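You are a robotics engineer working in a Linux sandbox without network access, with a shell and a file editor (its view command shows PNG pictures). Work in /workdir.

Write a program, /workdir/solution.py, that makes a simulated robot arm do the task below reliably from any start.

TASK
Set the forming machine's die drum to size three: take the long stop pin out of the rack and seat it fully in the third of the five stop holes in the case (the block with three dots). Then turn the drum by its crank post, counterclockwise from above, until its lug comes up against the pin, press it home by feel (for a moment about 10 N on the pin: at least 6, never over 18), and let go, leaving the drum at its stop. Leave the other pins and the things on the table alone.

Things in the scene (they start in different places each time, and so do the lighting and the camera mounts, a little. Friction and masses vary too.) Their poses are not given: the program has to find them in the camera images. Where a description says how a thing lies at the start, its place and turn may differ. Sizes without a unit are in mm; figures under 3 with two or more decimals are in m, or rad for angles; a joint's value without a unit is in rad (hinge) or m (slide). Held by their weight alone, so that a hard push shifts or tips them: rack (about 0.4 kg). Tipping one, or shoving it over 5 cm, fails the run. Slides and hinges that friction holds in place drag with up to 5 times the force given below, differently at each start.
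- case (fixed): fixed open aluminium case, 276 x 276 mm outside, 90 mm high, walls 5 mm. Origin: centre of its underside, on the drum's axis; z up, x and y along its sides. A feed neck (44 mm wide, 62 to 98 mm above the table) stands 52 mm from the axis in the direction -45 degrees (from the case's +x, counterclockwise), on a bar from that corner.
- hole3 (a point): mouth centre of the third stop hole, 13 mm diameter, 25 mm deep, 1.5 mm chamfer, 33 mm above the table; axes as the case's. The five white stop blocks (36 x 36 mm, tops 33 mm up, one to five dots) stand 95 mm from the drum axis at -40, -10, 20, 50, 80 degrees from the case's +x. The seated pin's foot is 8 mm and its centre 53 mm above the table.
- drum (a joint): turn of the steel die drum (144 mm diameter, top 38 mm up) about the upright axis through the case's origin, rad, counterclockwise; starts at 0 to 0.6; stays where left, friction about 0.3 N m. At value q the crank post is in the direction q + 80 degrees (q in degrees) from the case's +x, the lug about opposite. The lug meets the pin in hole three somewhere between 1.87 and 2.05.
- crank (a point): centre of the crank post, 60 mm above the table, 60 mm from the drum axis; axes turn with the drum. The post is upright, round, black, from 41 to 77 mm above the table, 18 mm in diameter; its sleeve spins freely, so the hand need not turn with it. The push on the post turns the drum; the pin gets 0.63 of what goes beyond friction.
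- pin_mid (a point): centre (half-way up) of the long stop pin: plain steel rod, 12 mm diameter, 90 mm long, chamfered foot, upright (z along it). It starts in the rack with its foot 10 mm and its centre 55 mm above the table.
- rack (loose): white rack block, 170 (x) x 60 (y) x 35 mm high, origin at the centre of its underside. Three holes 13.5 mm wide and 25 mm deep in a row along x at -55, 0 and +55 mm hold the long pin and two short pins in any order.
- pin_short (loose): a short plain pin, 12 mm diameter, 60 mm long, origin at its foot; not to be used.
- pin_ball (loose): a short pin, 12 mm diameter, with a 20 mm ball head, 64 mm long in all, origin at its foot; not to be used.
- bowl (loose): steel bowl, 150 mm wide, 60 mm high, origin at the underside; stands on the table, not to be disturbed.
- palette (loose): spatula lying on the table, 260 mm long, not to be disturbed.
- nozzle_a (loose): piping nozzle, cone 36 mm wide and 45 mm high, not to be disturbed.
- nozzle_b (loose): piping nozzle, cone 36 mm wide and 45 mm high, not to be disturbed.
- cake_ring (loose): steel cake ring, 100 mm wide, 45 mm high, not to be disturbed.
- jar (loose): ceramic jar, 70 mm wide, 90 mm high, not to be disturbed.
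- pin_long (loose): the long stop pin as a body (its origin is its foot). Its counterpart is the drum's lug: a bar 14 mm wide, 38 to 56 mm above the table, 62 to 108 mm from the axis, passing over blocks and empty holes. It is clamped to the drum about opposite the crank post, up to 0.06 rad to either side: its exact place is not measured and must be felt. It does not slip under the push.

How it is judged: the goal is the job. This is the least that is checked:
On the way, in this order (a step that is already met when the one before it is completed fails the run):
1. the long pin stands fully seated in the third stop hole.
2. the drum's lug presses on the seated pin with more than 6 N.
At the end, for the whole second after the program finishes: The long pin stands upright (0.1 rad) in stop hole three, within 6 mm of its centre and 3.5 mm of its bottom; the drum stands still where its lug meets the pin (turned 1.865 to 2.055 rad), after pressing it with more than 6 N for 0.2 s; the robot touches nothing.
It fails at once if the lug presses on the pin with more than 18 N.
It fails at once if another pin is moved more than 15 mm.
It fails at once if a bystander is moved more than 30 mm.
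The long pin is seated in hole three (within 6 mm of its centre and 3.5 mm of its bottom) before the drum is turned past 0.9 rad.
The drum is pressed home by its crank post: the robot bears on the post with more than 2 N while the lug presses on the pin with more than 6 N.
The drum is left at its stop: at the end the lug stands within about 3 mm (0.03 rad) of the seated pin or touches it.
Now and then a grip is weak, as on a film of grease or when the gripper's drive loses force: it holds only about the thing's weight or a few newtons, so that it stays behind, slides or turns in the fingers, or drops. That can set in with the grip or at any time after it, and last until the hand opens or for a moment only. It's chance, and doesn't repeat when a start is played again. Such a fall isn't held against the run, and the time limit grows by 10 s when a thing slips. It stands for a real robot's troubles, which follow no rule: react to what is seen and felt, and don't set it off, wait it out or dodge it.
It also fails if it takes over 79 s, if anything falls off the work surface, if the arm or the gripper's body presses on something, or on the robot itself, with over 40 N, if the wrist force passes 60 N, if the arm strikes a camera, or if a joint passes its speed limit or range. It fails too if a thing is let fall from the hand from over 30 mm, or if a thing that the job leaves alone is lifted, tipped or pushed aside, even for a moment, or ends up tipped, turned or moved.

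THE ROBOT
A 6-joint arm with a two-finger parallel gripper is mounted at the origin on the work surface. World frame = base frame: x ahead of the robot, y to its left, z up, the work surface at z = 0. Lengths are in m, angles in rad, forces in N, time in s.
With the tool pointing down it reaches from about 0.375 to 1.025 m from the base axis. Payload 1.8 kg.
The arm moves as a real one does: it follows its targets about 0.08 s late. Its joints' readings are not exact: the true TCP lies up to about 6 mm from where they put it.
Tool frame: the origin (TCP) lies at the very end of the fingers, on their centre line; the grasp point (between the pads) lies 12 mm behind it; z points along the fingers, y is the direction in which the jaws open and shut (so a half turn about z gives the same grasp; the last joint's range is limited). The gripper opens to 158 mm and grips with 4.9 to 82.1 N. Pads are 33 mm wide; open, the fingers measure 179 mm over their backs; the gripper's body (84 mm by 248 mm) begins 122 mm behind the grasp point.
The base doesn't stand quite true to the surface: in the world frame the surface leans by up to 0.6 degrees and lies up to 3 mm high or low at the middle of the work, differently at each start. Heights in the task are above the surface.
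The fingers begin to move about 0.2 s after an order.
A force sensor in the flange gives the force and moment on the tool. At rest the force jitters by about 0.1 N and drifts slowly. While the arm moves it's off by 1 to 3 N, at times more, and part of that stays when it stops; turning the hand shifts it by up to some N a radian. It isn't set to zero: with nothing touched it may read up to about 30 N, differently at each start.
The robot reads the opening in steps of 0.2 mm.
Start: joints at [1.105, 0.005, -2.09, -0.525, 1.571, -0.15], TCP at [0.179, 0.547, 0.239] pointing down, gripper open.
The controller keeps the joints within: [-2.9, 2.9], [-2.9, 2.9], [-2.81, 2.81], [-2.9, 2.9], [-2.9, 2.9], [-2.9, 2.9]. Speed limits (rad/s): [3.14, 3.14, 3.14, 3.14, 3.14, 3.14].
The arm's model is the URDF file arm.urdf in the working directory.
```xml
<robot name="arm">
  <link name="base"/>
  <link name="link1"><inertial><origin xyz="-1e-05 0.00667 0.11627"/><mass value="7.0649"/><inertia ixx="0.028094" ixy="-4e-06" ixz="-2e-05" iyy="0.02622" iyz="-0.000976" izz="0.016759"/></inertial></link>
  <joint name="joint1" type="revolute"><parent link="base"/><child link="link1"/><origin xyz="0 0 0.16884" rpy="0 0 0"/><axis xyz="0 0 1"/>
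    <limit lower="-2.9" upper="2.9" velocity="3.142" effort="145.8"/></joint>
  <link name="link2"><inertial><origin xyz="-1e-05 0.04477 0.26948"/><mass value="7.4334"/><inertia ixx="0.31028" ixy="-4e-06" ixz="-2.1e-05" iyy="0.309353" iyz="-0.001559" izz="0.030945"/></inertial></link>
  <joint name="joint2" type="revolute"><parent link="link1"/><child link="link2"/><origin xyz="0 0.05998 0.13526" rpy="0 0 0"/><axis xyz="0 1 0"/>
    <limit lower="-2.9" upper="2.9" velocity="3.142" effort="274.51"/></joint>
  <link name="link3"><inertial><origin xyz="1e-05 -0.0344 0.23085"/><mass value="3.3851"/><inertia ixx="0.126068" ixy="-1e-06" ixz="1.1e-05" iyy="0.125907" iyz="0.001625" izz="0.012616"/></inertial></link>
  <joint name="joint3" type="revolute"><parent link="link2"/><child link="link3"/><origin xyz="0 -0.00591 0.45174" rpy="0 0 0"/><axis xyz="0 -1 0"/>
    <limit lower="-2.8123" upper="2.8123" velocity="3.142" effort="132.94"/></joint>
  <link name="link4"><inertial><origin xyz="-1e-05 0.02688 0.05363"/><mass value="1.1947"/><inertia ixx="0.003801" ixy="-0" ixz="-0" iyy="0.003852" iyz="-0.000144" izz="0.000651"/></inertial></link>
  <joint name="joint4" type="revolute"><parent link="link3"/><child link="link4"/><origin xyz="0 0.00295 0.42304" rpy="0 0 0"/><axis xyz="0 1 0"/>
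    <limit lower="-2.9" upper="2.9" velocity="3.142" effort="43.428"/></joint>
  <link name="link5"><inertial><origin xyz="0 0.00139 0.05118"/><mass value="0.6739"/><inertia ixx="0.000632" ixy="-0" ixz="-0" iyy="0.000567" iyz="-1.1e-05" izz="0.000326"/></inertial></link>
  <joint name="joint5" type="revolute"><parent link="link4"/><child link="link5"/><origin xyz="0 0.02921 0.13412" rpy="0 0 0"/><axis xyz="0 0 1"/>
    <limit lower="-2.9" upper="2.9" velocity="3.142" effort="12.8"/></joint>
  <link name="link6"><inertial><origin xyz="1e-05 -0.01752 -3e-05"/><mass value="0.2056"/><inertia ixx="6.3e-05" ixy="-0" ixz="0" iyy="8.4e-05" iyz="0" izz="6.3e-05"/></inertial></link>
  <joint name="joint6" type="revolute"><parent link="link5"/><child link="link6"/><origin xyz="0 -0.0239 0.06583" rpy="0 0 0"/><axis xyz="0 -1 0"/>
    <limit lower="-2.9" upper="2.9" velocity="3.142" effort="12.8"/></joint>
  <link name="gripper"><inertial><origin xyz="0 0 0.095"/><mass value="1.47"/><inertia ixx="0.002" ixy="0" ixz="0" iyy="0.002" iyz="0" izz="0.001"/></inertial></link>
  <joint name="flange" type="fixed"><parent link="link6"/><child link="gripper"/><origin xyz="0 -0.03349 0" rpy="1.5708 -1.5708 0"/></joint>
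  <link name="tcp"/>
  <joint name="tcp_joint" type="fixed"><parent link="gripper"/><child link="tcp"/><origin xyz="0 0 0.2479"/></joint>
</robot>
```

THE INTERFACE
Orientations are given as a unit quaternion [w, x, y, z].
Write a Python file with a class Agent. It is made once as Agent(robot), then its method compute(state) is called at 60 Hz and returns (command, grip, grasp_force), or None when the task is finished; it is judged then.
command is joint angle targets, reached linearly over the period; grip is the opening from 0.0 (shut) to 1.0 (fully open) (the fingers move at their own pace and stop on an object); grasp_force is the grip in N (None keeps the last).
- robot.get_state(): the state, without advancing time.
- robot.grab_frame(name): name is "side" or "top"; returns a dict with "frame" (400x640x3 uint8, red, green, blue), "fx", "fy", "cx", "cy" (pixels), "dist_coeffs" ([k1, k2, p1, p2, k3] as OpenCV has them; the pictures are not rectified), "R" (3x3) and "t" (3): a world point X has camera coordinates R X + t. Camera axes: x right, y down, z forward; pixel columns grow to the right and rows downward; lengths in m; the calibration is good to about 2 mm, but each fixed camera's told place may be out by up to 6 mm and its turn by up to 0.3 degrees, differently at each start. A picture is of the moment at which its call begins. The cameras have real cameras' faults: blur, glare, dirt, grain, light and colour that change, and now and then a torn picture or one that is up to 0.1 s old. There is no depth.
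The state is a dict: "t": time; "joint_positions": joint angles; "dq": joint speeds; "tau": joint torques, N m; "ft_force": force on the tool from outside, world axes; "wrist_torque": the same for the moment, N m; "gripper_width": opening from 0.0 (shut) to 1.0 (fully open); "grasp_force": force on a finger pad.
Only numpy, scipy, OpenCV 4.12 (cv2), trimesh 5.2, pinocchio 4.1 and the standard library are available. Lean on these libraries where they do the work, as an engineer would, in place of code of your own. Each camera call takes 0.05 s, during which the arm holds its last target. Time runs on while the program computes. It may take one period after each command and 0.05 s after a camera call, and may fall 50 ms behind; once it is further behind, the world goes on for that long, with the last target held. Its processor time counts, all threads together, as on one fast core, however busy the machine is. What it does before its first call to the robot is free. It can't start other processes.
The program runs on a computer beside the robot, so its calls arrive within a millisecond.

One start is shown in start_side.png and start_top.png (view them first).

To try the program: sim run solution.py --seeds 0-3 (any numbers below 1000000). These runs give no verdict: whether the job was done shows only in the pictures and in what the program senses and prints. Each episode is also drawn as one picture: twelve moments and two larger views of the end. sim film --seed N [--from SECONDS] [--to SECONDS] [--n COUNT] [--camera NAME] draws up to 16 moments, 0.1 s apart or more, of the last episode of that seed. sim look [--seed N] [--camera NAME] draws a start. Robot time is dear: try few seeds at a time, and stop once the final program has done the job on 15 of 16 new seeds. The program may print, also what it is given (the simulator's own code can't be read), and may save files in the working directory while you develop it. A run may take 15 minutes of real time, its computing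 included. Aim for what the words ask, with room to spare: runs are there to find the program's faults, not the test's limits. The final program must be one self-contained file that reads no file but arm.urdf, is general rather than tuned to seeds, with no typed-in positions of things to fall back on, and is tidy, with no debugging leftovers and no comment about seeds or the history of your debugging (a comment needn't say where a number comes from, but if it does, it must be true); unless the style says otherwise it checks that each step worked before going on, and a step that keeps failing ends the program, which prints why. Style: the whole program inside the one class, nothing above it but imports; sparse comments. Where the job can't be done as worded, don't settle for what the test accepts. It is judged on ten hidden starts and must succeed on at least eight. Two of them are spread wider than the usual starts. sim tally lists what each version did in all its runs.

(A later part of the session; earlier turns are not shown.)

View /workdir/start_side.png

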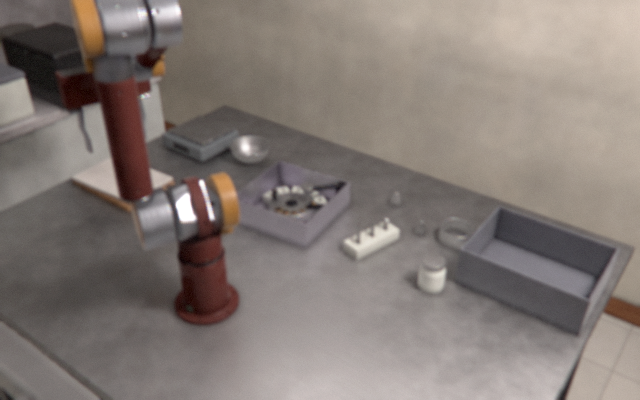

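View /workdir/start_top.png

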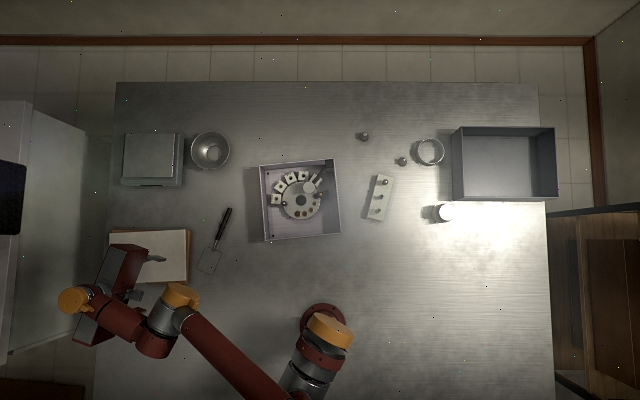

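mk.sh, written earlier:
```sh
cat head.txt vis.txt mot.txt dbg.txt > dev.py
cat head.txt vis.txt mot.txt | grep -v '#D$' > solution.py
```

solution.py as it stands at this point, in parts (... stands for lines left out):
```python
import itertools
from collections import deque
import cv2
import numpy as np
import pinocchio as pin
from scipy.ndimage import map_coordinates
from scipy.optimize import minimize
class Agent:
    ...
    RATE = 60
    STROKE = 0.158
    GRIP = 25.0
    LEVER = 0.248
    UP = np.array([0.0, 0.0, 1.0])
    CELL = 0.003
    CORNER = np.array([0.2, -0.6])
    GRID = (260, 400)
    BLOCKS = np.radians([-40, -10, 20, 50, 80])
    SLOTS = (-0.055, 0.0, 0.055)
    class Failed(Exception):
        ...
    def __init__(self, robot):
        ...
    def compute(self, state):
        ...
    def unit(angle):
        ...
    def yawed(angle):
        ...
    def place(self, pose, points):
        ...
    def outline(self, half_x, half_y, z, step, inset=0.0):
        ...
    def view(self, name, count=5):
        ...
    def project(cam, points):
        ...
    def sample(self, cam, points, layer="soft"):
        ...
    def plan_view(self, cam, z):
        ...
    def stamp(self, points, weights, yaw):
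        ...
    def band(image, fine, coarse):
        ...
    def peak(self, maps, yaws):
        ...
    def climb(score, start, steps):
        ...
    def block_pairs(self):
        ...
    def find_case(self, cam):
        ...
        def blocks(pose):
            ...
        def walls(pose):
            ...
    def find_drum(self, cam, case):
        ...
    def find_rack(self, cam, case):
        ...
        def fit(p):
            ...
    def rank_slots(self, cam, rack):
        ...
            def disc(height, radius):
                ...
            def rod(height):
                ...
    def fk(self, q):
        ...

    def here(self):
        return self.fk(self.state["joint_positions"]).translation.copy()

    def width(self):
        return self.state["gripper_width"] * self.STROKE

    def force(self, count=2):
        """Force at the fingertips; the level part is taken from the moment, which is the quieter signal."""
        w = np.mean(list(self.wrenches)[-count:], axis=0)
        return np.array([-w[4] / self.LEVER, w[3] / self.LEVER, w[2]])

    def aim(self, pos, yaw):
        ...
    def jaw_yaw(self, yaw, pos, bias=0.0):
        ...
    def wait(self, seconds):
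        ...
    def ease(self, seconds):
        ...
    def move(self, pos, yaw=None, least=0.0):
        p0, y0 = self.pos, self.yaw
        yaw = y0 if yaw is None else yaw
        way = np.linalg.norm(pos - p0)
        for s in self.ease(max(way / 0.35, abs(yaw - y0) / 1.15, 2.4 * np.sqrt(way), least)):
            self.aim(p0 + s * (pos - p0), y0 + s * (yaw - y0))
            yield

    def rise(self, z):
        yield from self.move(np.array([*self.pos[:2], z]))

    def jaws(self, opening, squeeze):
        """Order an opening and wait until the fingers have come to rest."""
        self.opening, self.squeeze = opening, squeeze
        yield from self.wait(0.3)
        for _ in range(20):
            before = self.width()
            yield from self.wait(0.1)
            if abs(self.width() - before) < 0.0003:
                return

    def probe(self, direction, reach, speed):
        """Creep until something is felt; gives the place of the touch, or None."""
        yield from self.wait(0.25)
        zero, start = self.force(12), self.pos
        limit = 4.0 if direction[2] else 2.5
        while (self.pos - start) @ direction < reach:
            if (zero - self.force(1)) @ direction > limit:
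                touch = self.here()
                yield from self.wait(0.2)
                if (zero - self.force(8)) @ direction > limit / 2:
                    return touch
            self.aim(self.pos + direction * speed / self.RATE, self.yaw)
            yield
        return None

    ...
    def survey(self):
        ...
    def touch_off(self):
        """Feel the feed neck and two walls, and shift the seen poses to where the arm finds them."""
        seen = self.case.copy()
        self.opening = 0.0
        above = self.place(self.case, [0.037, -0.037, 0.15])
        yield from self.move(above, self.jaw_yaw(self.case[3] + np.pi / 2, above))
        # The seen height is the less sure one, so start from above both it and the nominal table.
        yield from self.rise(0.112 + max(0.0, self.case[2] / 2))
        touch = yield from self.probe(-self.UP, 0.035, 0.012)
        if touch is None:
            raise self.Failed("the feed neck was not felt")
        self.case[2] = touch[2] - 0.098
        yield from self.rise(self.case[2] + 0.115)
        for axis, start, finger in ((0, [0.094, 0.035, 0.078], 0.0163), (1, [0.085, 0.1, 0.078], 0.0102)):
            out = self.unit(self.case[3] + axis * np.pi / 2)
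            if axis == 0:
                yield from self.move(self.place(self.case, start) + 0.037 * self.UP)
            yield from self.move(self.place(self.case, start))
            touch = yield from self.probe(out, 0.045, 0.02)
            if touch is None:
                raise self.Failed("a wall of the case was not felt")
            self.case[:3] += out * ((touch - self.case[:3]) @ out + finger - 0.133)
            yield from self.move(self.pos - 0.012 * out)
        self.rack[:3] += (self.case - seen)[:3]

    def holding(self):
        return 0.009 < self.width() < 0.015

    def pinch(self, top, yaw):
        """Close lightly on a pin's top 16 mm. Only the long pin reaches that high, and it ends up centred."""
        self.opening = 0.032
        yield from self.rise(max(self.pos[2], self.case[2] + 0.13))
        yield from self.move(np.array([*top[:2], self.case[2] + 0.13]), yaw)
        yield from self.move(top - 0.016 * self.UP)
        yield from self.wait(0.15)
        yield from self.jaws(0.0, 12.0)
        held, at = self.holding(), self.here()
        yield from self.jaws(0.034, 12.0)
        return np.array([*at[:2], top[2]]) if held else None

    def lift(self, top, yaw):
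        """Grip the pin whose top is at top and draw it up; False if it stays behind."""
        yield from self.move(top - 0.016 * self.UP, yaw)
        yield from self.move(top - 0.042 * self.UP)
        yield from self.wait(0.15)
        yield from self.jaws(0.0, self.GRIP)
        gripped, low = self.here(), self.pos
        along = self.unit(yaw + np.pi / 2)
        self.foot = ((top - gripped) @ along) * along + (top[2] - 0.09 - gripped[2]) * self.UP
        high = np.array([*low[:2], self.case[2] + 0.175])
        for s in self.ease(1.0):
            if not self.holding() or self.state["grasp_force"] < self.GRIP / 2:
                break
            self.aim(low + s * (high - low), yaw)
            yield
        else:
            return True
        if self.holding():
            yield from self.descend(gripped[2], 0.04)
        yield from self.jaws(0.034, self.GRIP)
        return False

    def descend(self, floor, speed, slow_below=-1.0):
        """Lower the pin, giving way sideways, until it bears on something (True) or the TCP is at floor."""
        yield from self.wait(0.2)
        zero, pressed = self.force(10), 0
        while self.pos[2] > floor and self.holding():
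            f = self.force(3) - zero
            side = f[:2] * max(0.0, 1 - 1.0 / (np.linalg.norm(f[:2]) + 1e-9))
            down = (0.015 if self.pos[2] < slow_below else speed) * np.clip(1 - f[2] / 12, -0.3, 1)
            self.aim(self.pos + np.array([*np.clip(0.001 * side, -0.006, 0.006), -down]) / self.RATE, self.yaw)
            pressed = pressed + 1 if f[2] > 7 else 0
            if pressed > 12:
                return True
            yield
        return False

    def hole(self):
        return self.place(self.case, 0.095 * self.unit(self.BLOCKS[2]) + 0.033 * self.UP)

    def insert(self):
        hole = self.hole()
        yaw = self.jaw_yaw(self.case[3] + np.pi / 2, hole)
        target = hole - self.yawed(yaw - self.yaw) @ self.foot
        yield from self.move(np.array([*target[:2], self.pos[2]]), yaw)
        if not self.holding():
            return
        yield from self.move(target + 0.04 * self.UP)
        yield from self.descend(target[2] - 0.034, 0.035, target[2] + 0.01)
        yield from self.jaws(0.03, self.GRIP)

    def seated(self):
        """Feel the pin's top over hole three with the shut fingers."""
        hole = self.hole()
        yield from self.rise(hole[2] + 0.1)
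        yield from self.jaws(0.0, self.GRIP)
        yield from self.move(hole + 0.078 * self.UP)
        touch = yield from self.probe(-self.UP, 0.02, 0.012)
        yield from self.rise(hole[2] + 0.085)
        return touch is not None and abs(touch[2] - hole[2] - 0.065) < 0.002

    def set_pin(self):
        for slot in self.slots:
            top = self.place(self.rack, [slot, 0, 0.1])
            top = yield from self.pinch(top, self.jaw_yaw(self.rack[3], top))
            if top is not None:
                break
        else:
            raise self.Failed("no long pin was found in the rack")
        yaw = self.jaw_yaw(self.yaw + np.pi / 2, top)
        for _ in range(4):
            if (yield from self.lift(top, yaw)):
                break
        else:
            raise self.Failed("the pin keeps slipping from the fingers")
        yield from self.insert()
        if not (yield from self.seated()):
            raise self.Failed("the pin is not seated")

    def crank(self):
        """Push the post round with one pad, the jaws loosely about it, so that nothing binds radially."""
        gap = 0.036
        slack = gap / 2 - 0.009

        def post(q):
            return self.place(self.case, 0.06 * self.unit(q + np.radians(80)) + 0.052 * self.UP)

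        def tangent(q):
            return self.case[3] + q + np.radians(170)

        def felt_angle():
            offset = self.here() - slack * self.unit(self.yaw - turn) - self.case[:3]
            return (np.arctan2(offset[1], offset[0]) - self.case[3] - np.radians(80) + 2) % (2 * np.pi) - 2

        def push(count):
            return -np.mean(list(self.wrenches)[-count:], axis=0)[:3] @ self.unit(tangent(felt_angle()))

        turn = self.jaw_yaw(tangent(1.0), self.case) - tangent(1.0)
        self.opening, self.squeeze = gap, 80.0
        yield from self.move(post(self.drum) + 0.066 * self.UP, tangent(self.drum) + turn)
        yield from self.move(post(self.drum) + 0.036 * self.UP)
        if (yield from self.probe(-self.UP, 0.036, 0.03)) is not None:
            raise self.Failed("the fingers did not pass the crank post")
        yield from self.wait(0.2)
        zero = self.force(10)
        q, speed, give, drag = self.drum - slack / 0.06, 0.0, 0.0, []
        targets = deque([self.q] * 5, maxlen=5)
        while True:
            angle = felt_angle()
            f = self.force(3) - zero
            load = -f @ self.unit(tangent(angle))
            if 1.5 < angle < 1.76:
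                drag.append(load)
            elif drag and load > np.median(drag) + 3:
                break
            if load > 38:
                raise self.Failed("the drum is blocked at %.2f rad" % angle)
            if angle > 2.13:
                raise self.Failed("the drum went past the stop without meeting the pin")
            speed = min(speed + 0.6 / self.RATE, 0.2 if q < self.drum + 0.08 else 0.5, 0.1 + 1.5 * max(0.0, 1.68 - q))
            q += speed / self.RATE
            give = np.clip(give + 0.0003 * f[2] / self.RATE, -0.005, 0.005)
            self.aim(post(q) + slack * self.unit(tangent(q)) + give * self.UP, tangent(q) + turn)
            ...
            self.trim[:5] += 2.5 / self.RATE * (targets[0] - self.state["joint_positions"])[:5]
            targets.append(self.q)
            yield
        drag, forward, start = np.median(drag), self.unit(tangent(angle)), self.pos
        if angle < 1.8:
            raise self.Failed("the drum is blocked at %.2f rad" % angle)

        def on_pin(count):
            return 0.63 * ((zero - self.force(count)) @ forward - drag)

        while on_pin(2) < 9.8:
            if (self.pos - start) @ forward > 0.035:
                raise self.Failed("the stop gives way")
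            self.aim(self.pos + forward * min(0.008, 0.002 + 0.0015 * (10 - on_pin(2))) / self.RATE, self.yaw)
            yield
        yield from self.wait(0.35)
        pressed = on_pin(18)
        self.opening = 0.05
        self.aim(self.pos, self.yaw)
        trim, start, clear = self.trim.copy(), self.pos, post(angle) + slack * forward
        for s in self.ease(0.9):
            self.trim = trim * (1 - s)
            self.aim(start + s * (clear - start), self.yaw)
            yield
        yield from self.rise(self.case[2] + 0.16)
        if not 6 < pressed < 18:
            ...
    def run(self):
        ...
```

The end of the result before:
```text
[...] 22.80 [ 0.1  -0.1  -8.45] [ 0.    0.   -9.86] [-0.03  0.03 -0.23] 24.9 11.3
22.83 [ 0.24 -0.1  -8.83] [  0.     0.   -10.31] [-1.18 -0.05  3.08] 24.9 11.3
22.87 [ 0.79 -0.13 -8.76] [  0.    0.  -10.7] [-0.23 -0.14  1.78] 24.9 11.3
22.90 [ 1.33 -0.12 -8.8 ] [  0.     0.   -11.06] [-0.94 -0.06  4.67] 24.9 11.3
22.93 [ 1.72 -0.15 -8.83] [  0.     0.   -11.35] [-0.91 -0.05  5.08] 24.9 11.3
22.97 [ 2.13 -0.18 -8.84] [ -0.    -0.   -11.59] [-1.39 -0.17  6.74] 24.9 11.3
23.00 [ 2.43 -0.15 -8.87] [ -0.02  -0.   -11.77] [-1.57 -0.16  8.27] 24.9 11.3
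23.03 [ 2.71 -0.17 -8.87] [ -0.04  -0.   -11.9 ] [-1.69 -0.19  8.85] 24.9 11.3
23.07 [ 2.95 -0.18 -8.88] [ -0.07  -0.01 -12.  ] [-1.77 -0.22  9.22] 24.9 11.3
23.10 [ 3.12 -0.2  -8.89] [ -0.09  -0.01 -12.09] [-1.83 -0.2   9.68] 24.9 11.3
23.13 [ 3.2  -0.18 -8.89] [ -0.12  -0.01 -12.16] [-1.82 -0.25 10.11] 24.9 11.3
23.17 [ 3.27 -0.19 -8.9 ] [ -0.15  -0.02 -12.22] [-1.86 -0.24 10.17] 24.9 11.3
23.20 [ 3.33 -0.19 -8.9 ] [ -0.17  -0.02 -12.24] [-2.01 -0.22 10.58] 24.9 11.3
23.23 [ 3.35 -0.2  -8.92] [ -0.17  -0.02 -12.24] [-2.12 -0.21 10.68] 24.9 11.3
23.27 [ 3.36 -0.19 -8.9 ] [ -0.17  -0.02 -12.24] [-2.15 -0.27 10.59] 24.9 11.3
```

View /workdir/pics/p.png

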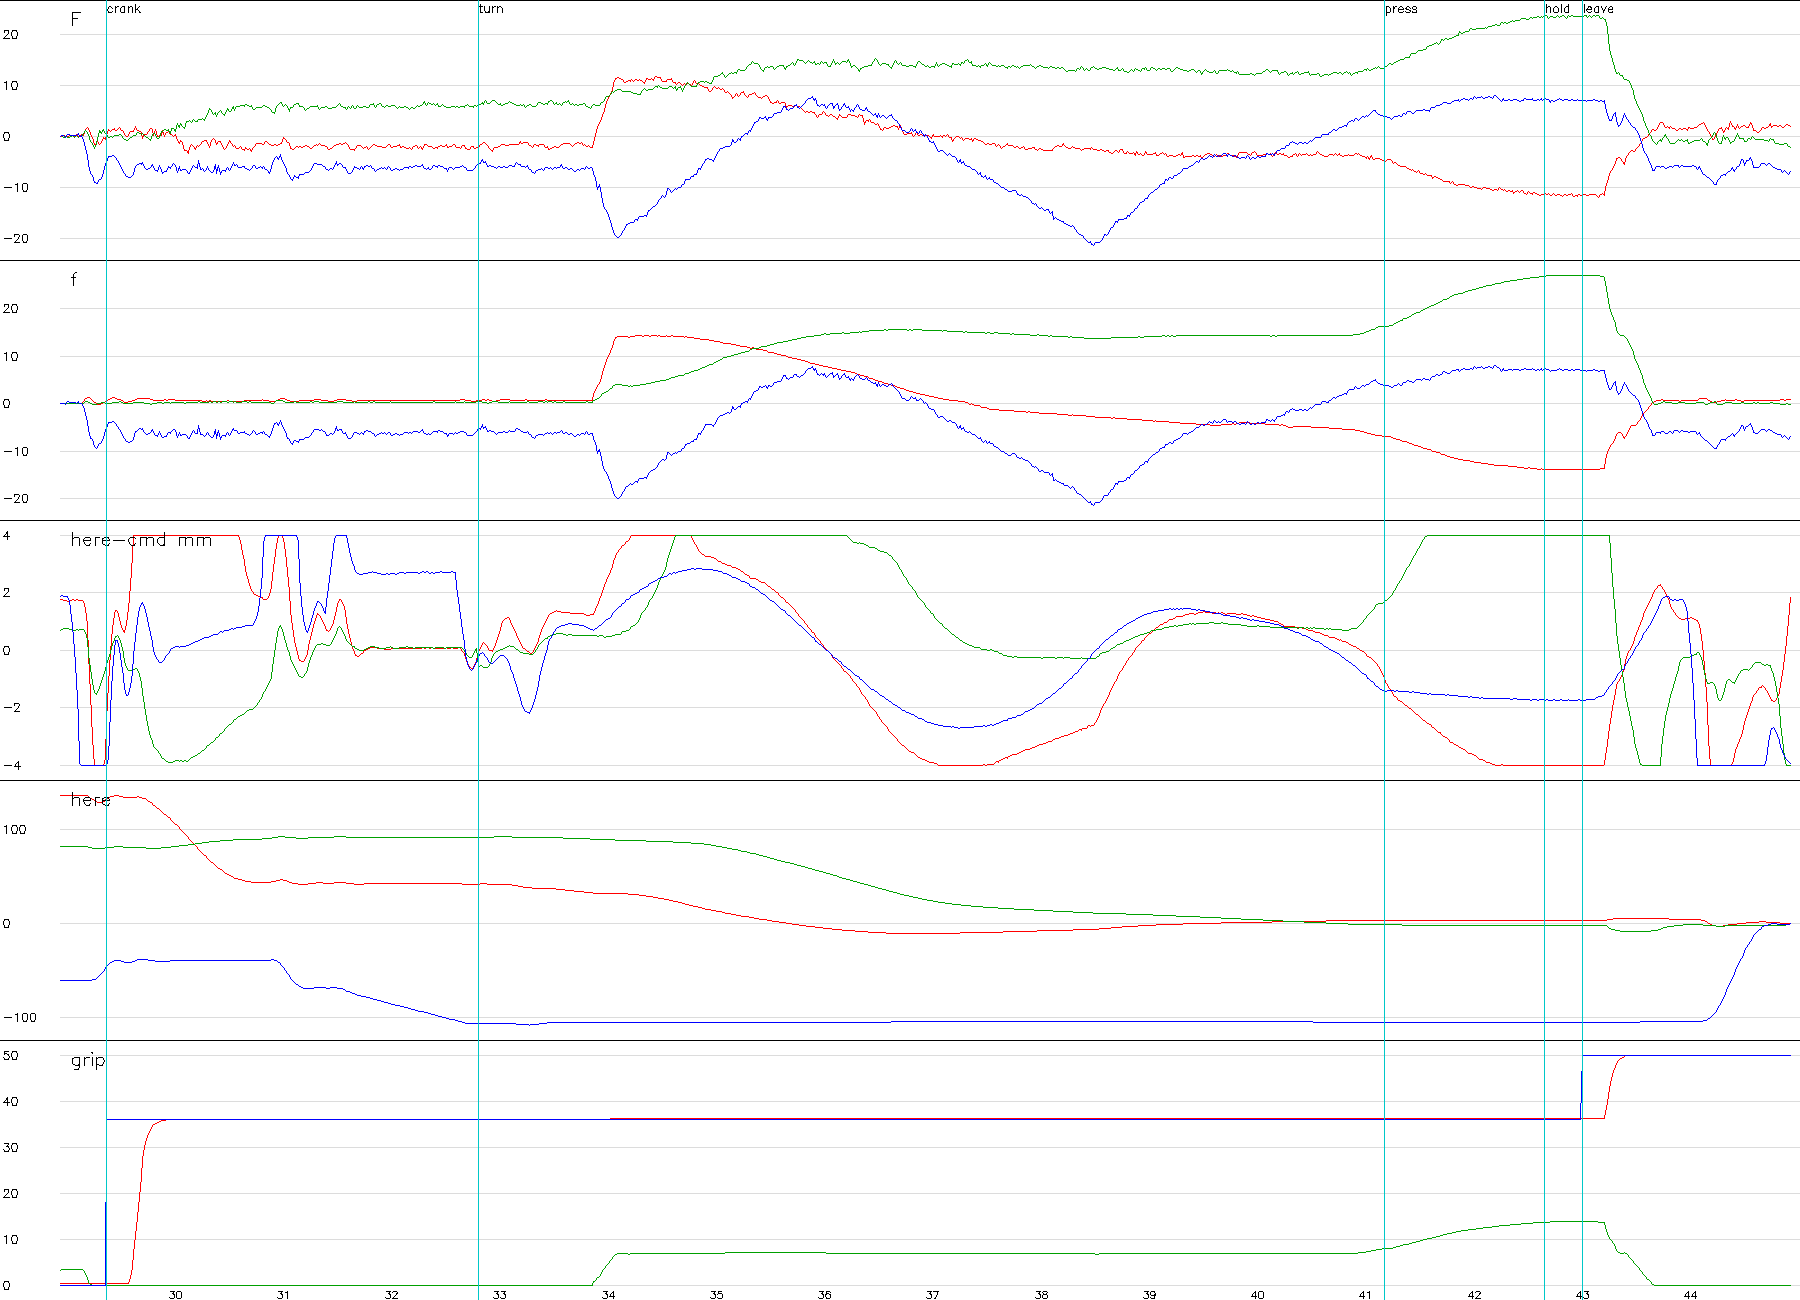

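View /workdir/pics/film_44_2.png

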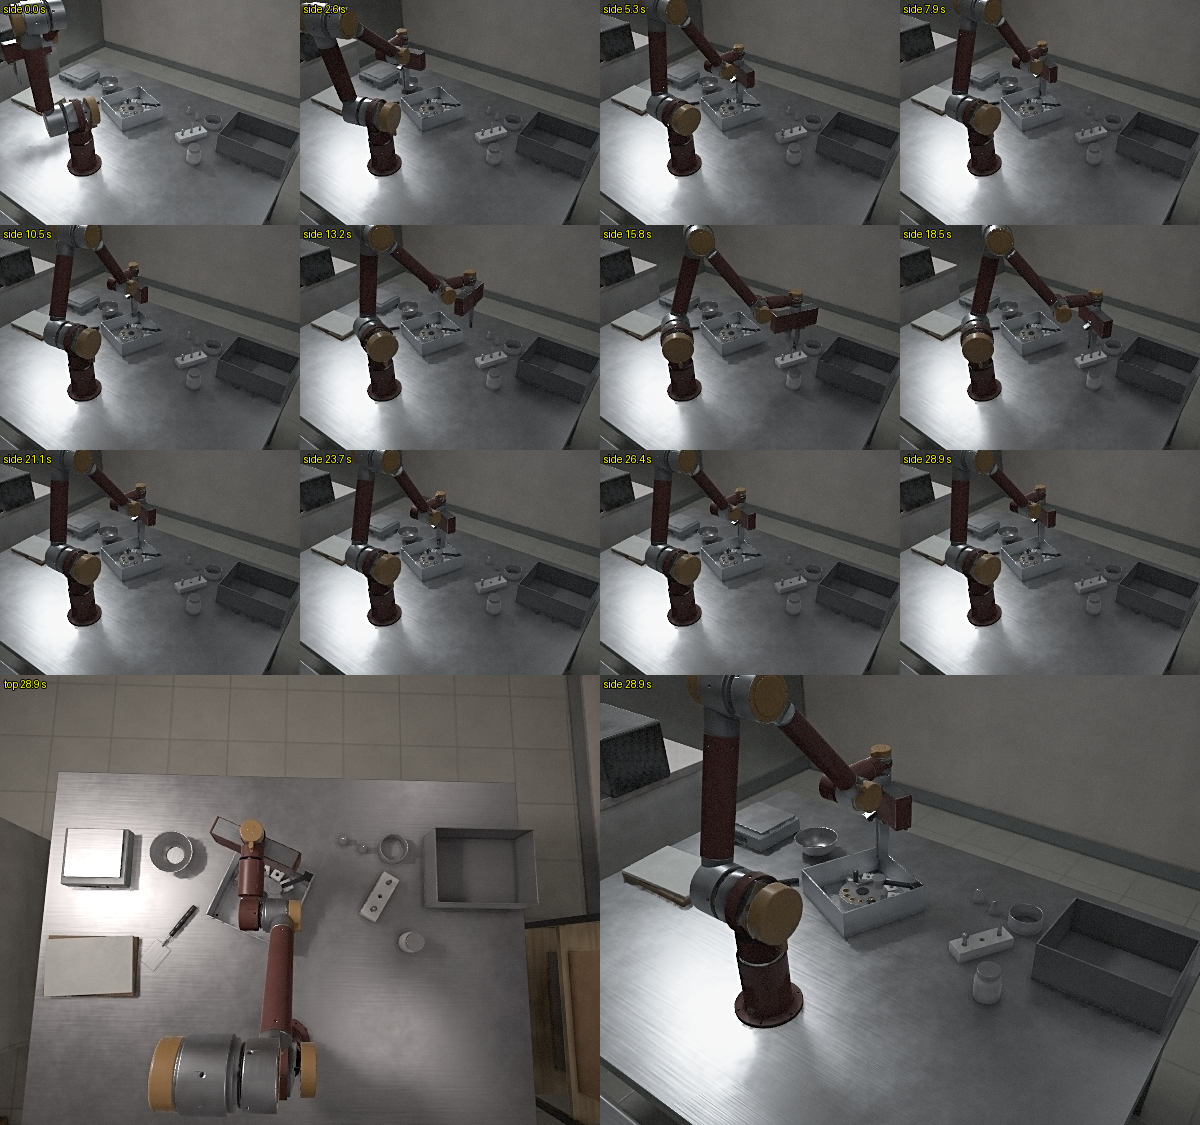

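```bash
cd /workdir; python - <<'E'
s=open('mot.txt').read()
def rep(a,b):
    global s
    assert s.count(a)==1,a
    s=s.replace(a,b)
rep('''    def jaws(self''','''    def take_up(self, direction):
        """Rock the joints so that their friction is already loaded for a move in direction, which then starts straight."""
        jacobian = pin.computeFrameJacobian(self.model, self.data, self.q, self.tcp, pin.LOCAL_WORLD_ALIGNED)
        rates = np.linalg.solve(jacobian, np.concatenate([direction, np.zeros(3)]))
        swing = -0.011 * np.sign(rates) * (abs(rates) > 0.05)
        for s in itertools.chain(self.ease(0.25), 1 - self.ease(0.45)):
            self.trim = s * swing
            yield

    def jaws(self''')
rep('''        yield from self.move(top - 0.042 * self.UP)
        yield from self.wait(0.15)
''','''        yield from self.move(top - 0.04 * self.UP)
        yield from self.take_up(self.UP)
        yield from self.wait(0.2)
''')
rep('''    def insert(self):
        hole = self.hole()
        yaw = self.jaw_yaw(self.case[3] + np.pi / 2, hole)
        target = hole - self.yawed(yaw - self.yaw) @ self.foot
        yield from self.move(np.array([*target[:2], self.pos[2]]), yaw)
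        if not self.holding():
            return
''','''    def feel_foot(self):
        """Find where the foot of the held pin really is by touching two walls with it."""
        for axis, start in ((0, [0.108, 0.06, 0.078]), (1, [0.1, 0.108, 0.078])):
            out = self.unit(self.case[3] + axis * np.pi / 2)
            yield from self.move(self.place(self.case, start) - self.foot)
            touch = yield from self.probe(out, 0.035, 0.015, 1.2)
            if touch is None:
                return
            self.foot = self.foot + out * (0.127 - (touch + self.foot - self.case[:3]) @ out)
            yield from self.move(self.pos - 0.012 * out)

    def insert(self):
        hole = self.hole()
        yaw = self.jaw_yaw(self.case[3] + np.pi / 2, hole)
        self.foot = self.yawed(yaw - self.yaw) @ self.foot
        target = hole - self.foot
        yield from self.move(np.array([*target[:2], self.pos[2]]), yaw)
        if not self.holding():
            return
        f0 = self.foot #D
        yield from self.move(target + 0.045 * self.UP) #D
        yield from self.feel_foot() #D
        self.note("foot", f0 @ self.yawed(self.case[3]) * 1e3, self.foot @ self.yawed(self.case[3]) * 1e3) #D
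        target = hole - self.foot #D
''')
rep('''    def probe(self, direction, reach, speed):''','''    def probe(self, direction, reach, speed, limit=4.0):''')
rep('''        limit = 4.0 if direction[2] else 2.5
''','')
rep('self.probe(out, 0.045, 0.02)','self.probe(out, 0.045, 0.02, 2.5)')
rep('''        def push(count):
            return -np.mean(list(self.wrenches)[-count:], axis=0)[:3] @ self.unit(tangent(felt_angle()))

''','')
rep('''            give = np.clip(give + 0.0003 * f[2] / self.RATE, -0.005, 0.005)
''','''            give = np.clip(self.here()[2] - post(q)[2] + 0.00015 * f[2], -0.005, 0.005)
''')
rep('''        def on_pin(count):
            return 0.63 * ((zero - self.force(count)) @ forward - drag)

        while on_pin(2) < 9.8:''','''        # The moment's lever changes as the hand yields, so the press is read from the force proper.
        rest = self.wrench(8)[:3] @ forward + (zero - self.force(8)) @ forward - drag

        def on_pin(count):
            return 0.63 * (rest - self.wrench(count)[:3] @ forward)

        while on_pin(4) < 10:''')
rep('''            self.aim(self.pos + forward * min(0.008, 0.002 + 0.0015 * (10 - on_pin(2))) / self.RATE, self.yaw)
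''','''            ahead = min(0.008, 0.003 + 0.0015 * (10 - on_pin(4)))
            self.aim(self.pos + (ahead * forward + 0.0003 * (self.force() - zero)[2] * self.UP) / self.RATE, self.yaw)
''')
rep('''    def force(self''','''    def wrench(self, count):
        return np.mean(list(self.wrenches)[-count:], axis=0)

    def force(self''')
rep("        w = np.mean(list(self.wrenches)[-count:], axis=0)","        w = self.wrench(count)")
rep("        self.aim(self.pos, self.yaw)\n","")
open('mot.txt','w').write(s)
E
sh mk.sh; sim run dev.py --seeds 2-5
```

```text
seed 2: ran (54.8 s, 1.55 s of it while the program computed)
  peaks (forces smoothed over 0.04 s; joint_speed as a share of its limit): {'wrist_N': 30.38, 'joint_speed': 0.72}
  printed:
    11.7 offset [-0.73  1.34 -4.69]
    15.1 pinch 11.321 [ 0.91 -0.55 -0.49] [  0.08  -0.06 -16.42]
    18.9 grip 11.321 [ -0.35  -0.53 -40.01] 24.89
    27.0 foot [  0.04   0.   -49.99] [  3.58  -1.39 -49.99]
    31.3 in [  1.41  -0.56 -22.26] [ -1.21  -0.18 -24.16] 11.321 24.903
    35.2 top [ 1.19 -0.04 65.14]
    49.3 press 1.974 1.986 16.828 10.247 30.325 [ 5.28 32.84 -1.24] -3.914
    Drum home at 1.97 rad, pressed with 10.2 N on the pin over a drag of 16.8 N.
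    51.0 done
    52.9 audit drum 1.955 0.52646685 rack moved [ 0.02  1.59  0.   -0.01]
    weak t [2.2] [0.]
    log 11 max j6 2.37
seed 3: ran (55.98 s, 1.52 s of it while the program computed)
  peaks (forces smoothed over 0.04 s; joint_speed as a share of its limit): {'wrist_N': 34.01, 'joint_speed': 0.68}
  printed:
    12.1 offset [2.38 4.58 1.07]
    15.4 pinch 11.321 [-0.22  0.14  2.32] [  0.42  -0.62 -15.39]
    19.2 grip 11.118 [ -0.12  -0.17 -40.02] 24.971
    27.5 foot [  0.02  -0.   -49.98] [  0.82  -1.03 -49.98]
    31.8 in [  1.9   -0.21 -21.72] [ -0.44  -0.55 -24.34] 11.118 24.975
    35.7 top [ 1.02 -0.16 65.29]
    50.2 press 2.015 2.023 18.651 10.119 33.225 [-19.41  30.45   8.13] -4.846
    Drum home at 2.02 rad, pressed with 10.1 N on the pin over a drag of 18.7 N.
    51.9 done
    54.1 audit drum 1.98 0.6604187 rack moved [-0.28  0.68  0.   -0.39]
    weak t [2.2] [0.]
    log 8 max j6 1.71
seed 4: ran (54.51 s, 1.44 s of it while the program computed)
  peaks (forces smoothed over 0.04 s; joint_speed as a share of its limit): {'wrist_N': 32.8, 'joint_speed': 0.69}
  printed:
    11.2 offset [ 5.07 -0.48 18.21]
    14.6 pinch 11.321 [0.08 0.01 0.87] [  0.07  -0.49 -16.02]
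    18.4 grip 11.321 [ -0.02   0.09 -40.06] 24.857
    26.7 foot [ -0.01   0.   -49.94] [ -0.23  -1.29 -49.94]
    31.4 in [  1.33  -0.65 -26.79] [ -1.28  -0.87 -28.76] 11.321 24.891
    35.4 top [ 1.26  0.08 64.38]
    49.0 press 1.978 1.989 18.804 10.211 32.94 [-17.64  30.98   2.17] 0.084
    Drum home at 1.98 rad, pressed with 10.2 N on the pin over a drag of 18.8 N.
    50.7 done
    52.6 audit drum 1.95 0.46591347 rack moved [-0.64  1.44  0.   -1.72]
    weak t [2.1] [0.]
    log 10 max j6 1.69
seed 5: ran (55.53 s, 1.44 s of it while the program computed)
  peaks (forces smoothed over 0.04 s; joint_speed as a share of its limit): {'wrist_N': 31.17, 'joint_speed': 0.7}
  printed:
    11.7 offset [ 4.42  1.12 10.62]
    15.1 pinch 11.321 [ 0.04 -0.05  1.16] [  0.1   -0.29 -16.06]
    18.9 grip 11.321 [ -0.05  -0.11 -39.91] 24.853
    27.3 foot [  0.09   0.   -50.09] [ -0.06  -1.01 -50.09]
    31.3 in [  1.81  -0.64 -18.14] [ -1.14  -0.05 -20.1 ] 11.118 25.002
    35.2 top [ 1.24  0.08 65.35]
    49.8 press 2.033 2.043 16.124 10.25 30.502 [-12.31  31.94   7.88] -1.612
    Drum home at 2.03 rad, pressed with 10.3 N on the pin over a drag of 16.1 N.
    51.6 done
    53.6 audit drum 2.0 0.5638815 rack moved [-0.86  1.91  0.   -2.14]
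    weak t [2.1] [0.]
    log 9 max j6 1.8
seed 2 drawn, picture: /workdir/pics/film_48_2.png
seed 3 drawn, picture: /workdir/pics/film_48_3.png
seed 4 drawn, picture: /workdir/pics/film_48_4.png
seed 5 drawn, picture: /workdir/pics/film_48_5.png
4 run
```

```bash
cd /workdir; python - <<'E'
s=open('mot.txt').read()
def rep(a,b):
    global s
    assert s.count(a)==1,a
    s=s.replace(a,b)
rep('''        # The seen height is the less sure one, so start from above both it and the nominal table.
        yield from self.rise(0.112 + max(0.0, self.case[2] / 2))
        touch = yield from self.probe(-self.UP, 0.035, 0.012)''','''        yield from self.rise(0.117)
        touch = yield from self.probe(-self.UP, 0.035, 0.014)''')
rep('0.0102','0.0107')
rep("above = self.place(self.case, [0.037, -0.037, 0.15])","above = self.place(self.case, self.NECK + 0.05 * self.UP)")
rep("touch[2] - 0.098","touch[2] - self.NECK[2]")
rep("angle > 2.13","angle > 2.16")
a=s.index('    def holding'); b=s.index('    def crank')
s=s[:a]+'''    def holding(self):
        return 0.009 < self.width() < 0.015

    def hole(self):
        return self.place(self.case, 0.095 * self.unit(self.BLOCKS[2]) + 0.033 * self.UP)

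    def feel_top(self, top, yaw, above, below):
        """Height at which the shut fingers meet a pin whose top is expected at top, or None."""
        level = max(self.pos[2], self.case[2] + 0.13, top[2] + above)
        yield from self.rise(level)
        self.opening = 0.0
        yield from self.move(np.array([*top[:2], level]), yaw, 0.3)
        yield from self.move(top + above * self.UP)
        touch = yield from self.probe(-self.UP, above + below, 0.014)
        yield from self.rise(self.pos[2] + 0.014)
        self.note("top", None if touch is None else (touch - top) * 1e3) #D
        return None if touch is None else touch[2]

    def find_long_pin(self):
        """Top of the long pin in the rack, felt: the short ones end 26 mm lower."""
        for slot in self.slots:
            top = self.place(self.rack, [slot, 0, 0.1])
            height = yield from self.feel_top(top, self.jaw_yaw(self.rack[3], top), 0.015, 0.014)
            if height is not None:
                self.slots = [slot]
                return np.array([*top[:2], height])
        raise self.Failed("the long pin is not in the rack")

    def pick(self, top):
        """Centre the upright pin by a pinch, grip it at right angles to that and lift; False if it stays behind."""
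        grasp = top - 0.04 * self.UP
        yield from self.jaws(0.034, 50.0)
        yield from self.move(grasp)
        yield from self.jaws(0.0, 50.0)
        self.note("pinch", self.width() * 1e3, (self.here() - top) * 1e3, self.state["grasp_force"]) #D
        found = self.holding()
        grasp[:2] = self.here()[:2]
        yield from self.jaws(0.034, 50.0)
        if not found:
            return False
        yield from self.move(grasp, self.jaw_yaw(self.yaw + np.pi / 2, top))
        yield from self.take_up(self.UP)
        yield from self.jaws(0.0, self.GRIP)
        self.note("grip", self.width() * 1e3, (self.here() - grasp) * 1e3, self.state["grasp_force"]) #D
        along, off = self.unit(self.yaw + np.pi / 2), grasp - self.here()
        self.foot = (off @ along) * along + (off[2] - 0.05) * self.UP
        yield from self.move(grasp + 0.018 * self.UP, least=0.5)
        if self.state["grasp_force"] < self.GRIP / 2:
            self.note("WEAK", self.width() * 1e3, self.state["grasp_force"]) #D
            yield from self.descend(grasp[2], 0.03)
        else:
            yield from self.rise(self.case[2] + 0.178)
            if self.holding():
                return True
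        yield from self.jaws(0.034, self.GRIP)
        return False

    def descend(self, floor, speed, slow_below=-1.0):
        """Lower the pin, giving way sideways, until it bears on something or the TCP is at floor."""
        yield from self.wait(0.2)
        zero, pressed = self.force(10), 0
        while self.pos[2] > floor and self.holding() and pressed < 12:
            f = self.force(3) - zero
            side = f[:2] * max(0.0, 1 - 1.0 / (np.linalg.norm(f[:2]) + 1e-9))
            down = (0.015 if self.pos[2] < slow_below else speed) * np.clip(1 - f[2] / 12, -0.3, 1)
            self.aim(self.pos + np.array([*np.clip(0.001 * side, -0.006, 0.006), -down]) / self.RATE, self.yaw)
            pressed = pressed + 1 if f[2] > 7 else 0
            yield

    def feel_foot(self):
        """Find where the foot of the held pin really is by touching the feed neck and two walls with it."""
        yield from self.rise(self.pos[2] + 0.072)
        yield from self.move(np.array([*self.place(self.case, self.NECK)[:2], self.pos[2]]))
        yield from self.move(np.array([*self.pos[:2], self.pos[2]])) #D
        touch = yield from self.probe(-self.UP, 0.05, 0.02, 2.5)
        if touch is None:
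            return
        self.foot[2] = self.case[2] + self.NECK[2] - touch[2]
        yield from self.rise(touch[2] + 0.012)
        for axis, start in ((0, [0.106, 0.06, 0.078]), (1, [0.1, 0.106, 0.078])):
            out = self.unit(self.case[3] + axis * np.pi / 2)
            start = self.place(self.case, start) - self.foot
            if axis == 0:
                yield from self.move(np.array([*start[:2], self.pos[2]]))
            yield from self.move(start)
            touch = yield from self.probe(out, 0.04, 0.018, 1.2)
            if touch is None:
                return
            self.foot += out * (0.127 - (touch + self.foot - self.case[:3]) @ out)
            yield from self.move(self.pos - 0.012 * out)

    def insert(self):
        """Carry the pin to hole three, lower it in and let go."""
        hole = self.hole()
        yaw = self.jaw_yaw(self.case[3] + np.pi / 2, hole)
        self.foot = self.yawed(yaw - self.yaw) @ self.foot
        for tries in range(3):
            if tries:
                yield from self.feel_foot()
                self.note("foot", self.foot @ self.yawed(self.case[3]) * 1e3) #D
            mouth = hole - self.foot
            if not tries and getattr(self, "miss", None) is not None: mouth += self.miss #D
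            yield from self.move(np.array([*mouth[:2], self.pos[2]]), yaw)
            if not self.holding():
                break
            yield from self.move(mouth + 0.04 * self.UP)
            self.tag = "in" #D
            yield from self.descend(mouth[2] - 0.032, 0.035, mouth[2] + 0.01)
            self.note("in", (self.here() - mouth) * 1e3, (self.pos - mouth) * 1e3, self.width() * 1e3, self.state["grasp_force"]) #D
            if self.here()[2] < mouth[2] - 0.005 or not self.holding():
                break
        else:
            raise self.Failed("the pin does not go into hole three")
        yield from self.jaws(0.03, self.GRIP)

    def set_pin(self):
        seat = self.hole() + 0.065 * self.UP
        top = yield from self.find_long_pin()
        for _ in range(4):
            if not (yield from self.pick(top)):
                print("The pin stayed behind; gripping it again.")
                top[2] = yield from self.refeel(top)
                continue
            self.tag = "insert" #D
            yield from self.insert()
            height = yield from self.feel_top(seat, self.yaw, 0.012, 0.008)
            if height is not None and abs(height - seat[2]) < 0.0025:
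                return
            top = yield from self.find_long_pin()
        raise self.Failed("the pin keeps slipping from the fingers")

'''+s[b:]
rep("top[2] = yield from self.refeel(top)","top = yield from self.find_long_pin()")
rep("        yield from self.move(np.array([*self.pos[:2], self.pos[2]])) #D\n","")
rep("        yield from self.move(post(self.drum) + 0.066 * self.UP","        yield from self.move(post(self.drum) + 0.066 * self.UP")
rep('''        p0, y0 = self.pos''','''        p0, y0 = self.pos''')
open('mot.txt','w').write(s)
h=open('head.txt').read()
h=h.replace("    SLOTS","    NECK = np.array([0.037, -0.037, 0.098])\n    SLOTS")
open('head.txt','w').write(h)
E
cat >> dbg.txt <<'E'
_d = Agent.descend
def _desc(s, *a):
    i = len(s.log); yield from _d(s, *a)
    f = np.array([l['f'] for l in s.log[i:]]); f -= f[:10].mean(0); z = np.array([l['here'][2] for l in s.log[i:]])
    m = z > z[-1] + .003
    if m.any(): s.note('  side force on the way', abs(f[m]).max(0))
Agent.descend = _desc
E
sh mk.sh; python pl.py 8 37 53; sim run dev.py --seeds 2,6,7,8
```

View /workdir/pics/p.png

```text
seed 2: ran (51.44 s, 1.56 s of it while the program computed)
  peaks (forces smoothed over 0.04 s; joint_speed as a share of its limit): {'wrist_N': 30.54, 'joint_speed': 0.72}
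  printed:
    11.7 offset [-0.54  1.79 -4.7 ]
    16.4 top [ 0.81 -0.82 -2.83]
    18.0 pinch 10.916 [  1.01  -1.01 -38.38] 49.814
    21.2 grip 11.321 [-0.4  -0.02 -0.45] 24.83
    28.5   side force on the way [0.4  0.23 1.83]
    28.5 in [  1.34   0.05 -25.13] [ -1.09  -0.05 -26.91] 11.321 24.847
    32.1 top [ 1.25 -0.28  0.11]
    45.9 press 1.982 1.994 16.841 10.21 30.515 [ 5.08 33.07 -1.18] -3.865
    Drum home at 1.98 rad, pressed with 10.2 N on the pin over a drag of 16.8 N.
    47.6 done
    49.6 audit drum 1.955 0.5299691 rack moved [-1.48  2.88  0.   -0.05]
    weak t [2.2] [0.]
    log 14 max j6 2.37
seed 6: ran (50.33 s, 1.43 s of it while the program computed)
  peaks (forces smoothed over 0.04 s; joint_speed as a share of its limit): {'wrist_N': 32.62, 'joint_speed': 0.73}
  printed:
    11.9 offset [6.9  4.8  3.14]
    16.6 top [ 0.89 -0.99 -0.33]
    18.3 pinch 10.916 [  1.03  -1.04 -38.42] 49.96
    21.5 grip 11.321 [-0.75 -0.74 -0.12] 24.79
    28.9   side force on the way [0.34 0.24 1.75]
    28.9 in [  1.57   0.   -25.92] [ -1.13  -0.29 -28.23] 11.321 24.796
    32.7 top [ 1.27  0.35 -0.66]
    44.9 press 1.976 1.988 18.863 10.203 32.608 [-0.06 35.32 -1.16] -1.684
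    Drum home at 1.98 rad, pressed with 10.2 N on the pin over a drag of 18.9 N.
    46.6 done
    48.5 audit drum 1.945 0.5212325 rack moved [ 0.32  2.27  0.   -2.97]
    weak t [2.1] [0.]
    log 12 max j6 1.83
seed 7: ran (50.63 s, 1.44 s of it while the program computed)
  peaks (forces smoothed over 0.04 s; joint_speed as a share of its limit): {'wrist_N': 23.81, 'joint_speed': 0.71}
  printed:
    11.3 offset [0.76 2.79 7.24]
    16.1 top [ 1.09 -0.57 -3.49]
    17.8 pinch 10.916 [  1.18  -0.82 -38.46] 49.962
    21.0 grip 11.118 [-0.27  0.11 -0.26] 24.977
    28.2   side force on the way [1.57 0.41 2.15]
    28.2 in [  2.23   0.62 -24.48] [ -0.13  -0.14 -27.19] 11.321 24.975
    31.9 top [0.97 0.43 0.56]
    45.2 press 1.957 1.968 9.148 10.133 24.069 [-9.36 23.98  0.07] -5.0
    Drum home at 1.96 rad, pressed with 10.1 N on the pin over a drag of 9.1 N.
    46.9 done
    48.7 audit drum 1.94 0.4601466 rack moved [-2.07  0.01  0.   -0.28]
    weak t [2.1] [0.]
    log 13 max j6 1.93
seed 8: ran (63.17 s, 1.58 s of it while the program computed)
  peaks (forces smoothed over 0.04 s; joint_speed as a share of its limit): {'wrist_N': 34.0, 'joint_speed': 0.68}
  printed:
    12.5 offset [4.36 9.04 5.98]
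    17.0 top [ 1.02 -0.73  0.73]
    18.6 pinch 10.916 [  1.34  -0.82 -38.4 ] 50.006
    21.8 grip 11.118 [-0.55 -0.36 -0.28] 25.207
    22.4 WEAK 11.725 3.605
    23.2   side force on the way [0.31 0.59 1.49]
    The pin stayed behind; gripping it again.
    28.0 top [ 1.12 -0.6   0.73]
    29.7 pinch 10.916 [  1.25  -0.93 -38.42] 50.005
    32.9 grip 11.321 [-0.27  0.09 -0.24] 20.397
    40.5   side force on the way [0.57 1.32 3.6 ]
    40.5 in [  1.46   0.1  -29.58] [ -0.67  -0.46 -32.  ] 11.118 24.996
    44.3 top [ 1.18  0.19 -0.42]
    57.4 press 2.022 2.031 18.542 10.177 33.629 [-17.7   31.76   5.72] -1.633
    Drum home at 2.02 rad, pressed with 10.2 N on the pin over a drag of 18.5 N.
    59.1 done
    61.3 audit drum 2.005 0.6770932 rack moved [0.1  2.55 0.   1.14]
    weak t [ 2.2 22.  22.2 22.4 22.6 22.8 23. ] [0.   3.61 3.61 3.61 3.61 3.6  3.61]
    log 15 max j6 1.31
seed 2 drawn, picture: /workdir/pics/film_52_2.png
seed 6 drawn, picture: /workdir/pics/film_52_6.png
seed 7 drawn, picture: /workdir/pics/film_52_7.png
seed 8 drawn, picture: /workdir/pics/film_52_8.png
4 run
```

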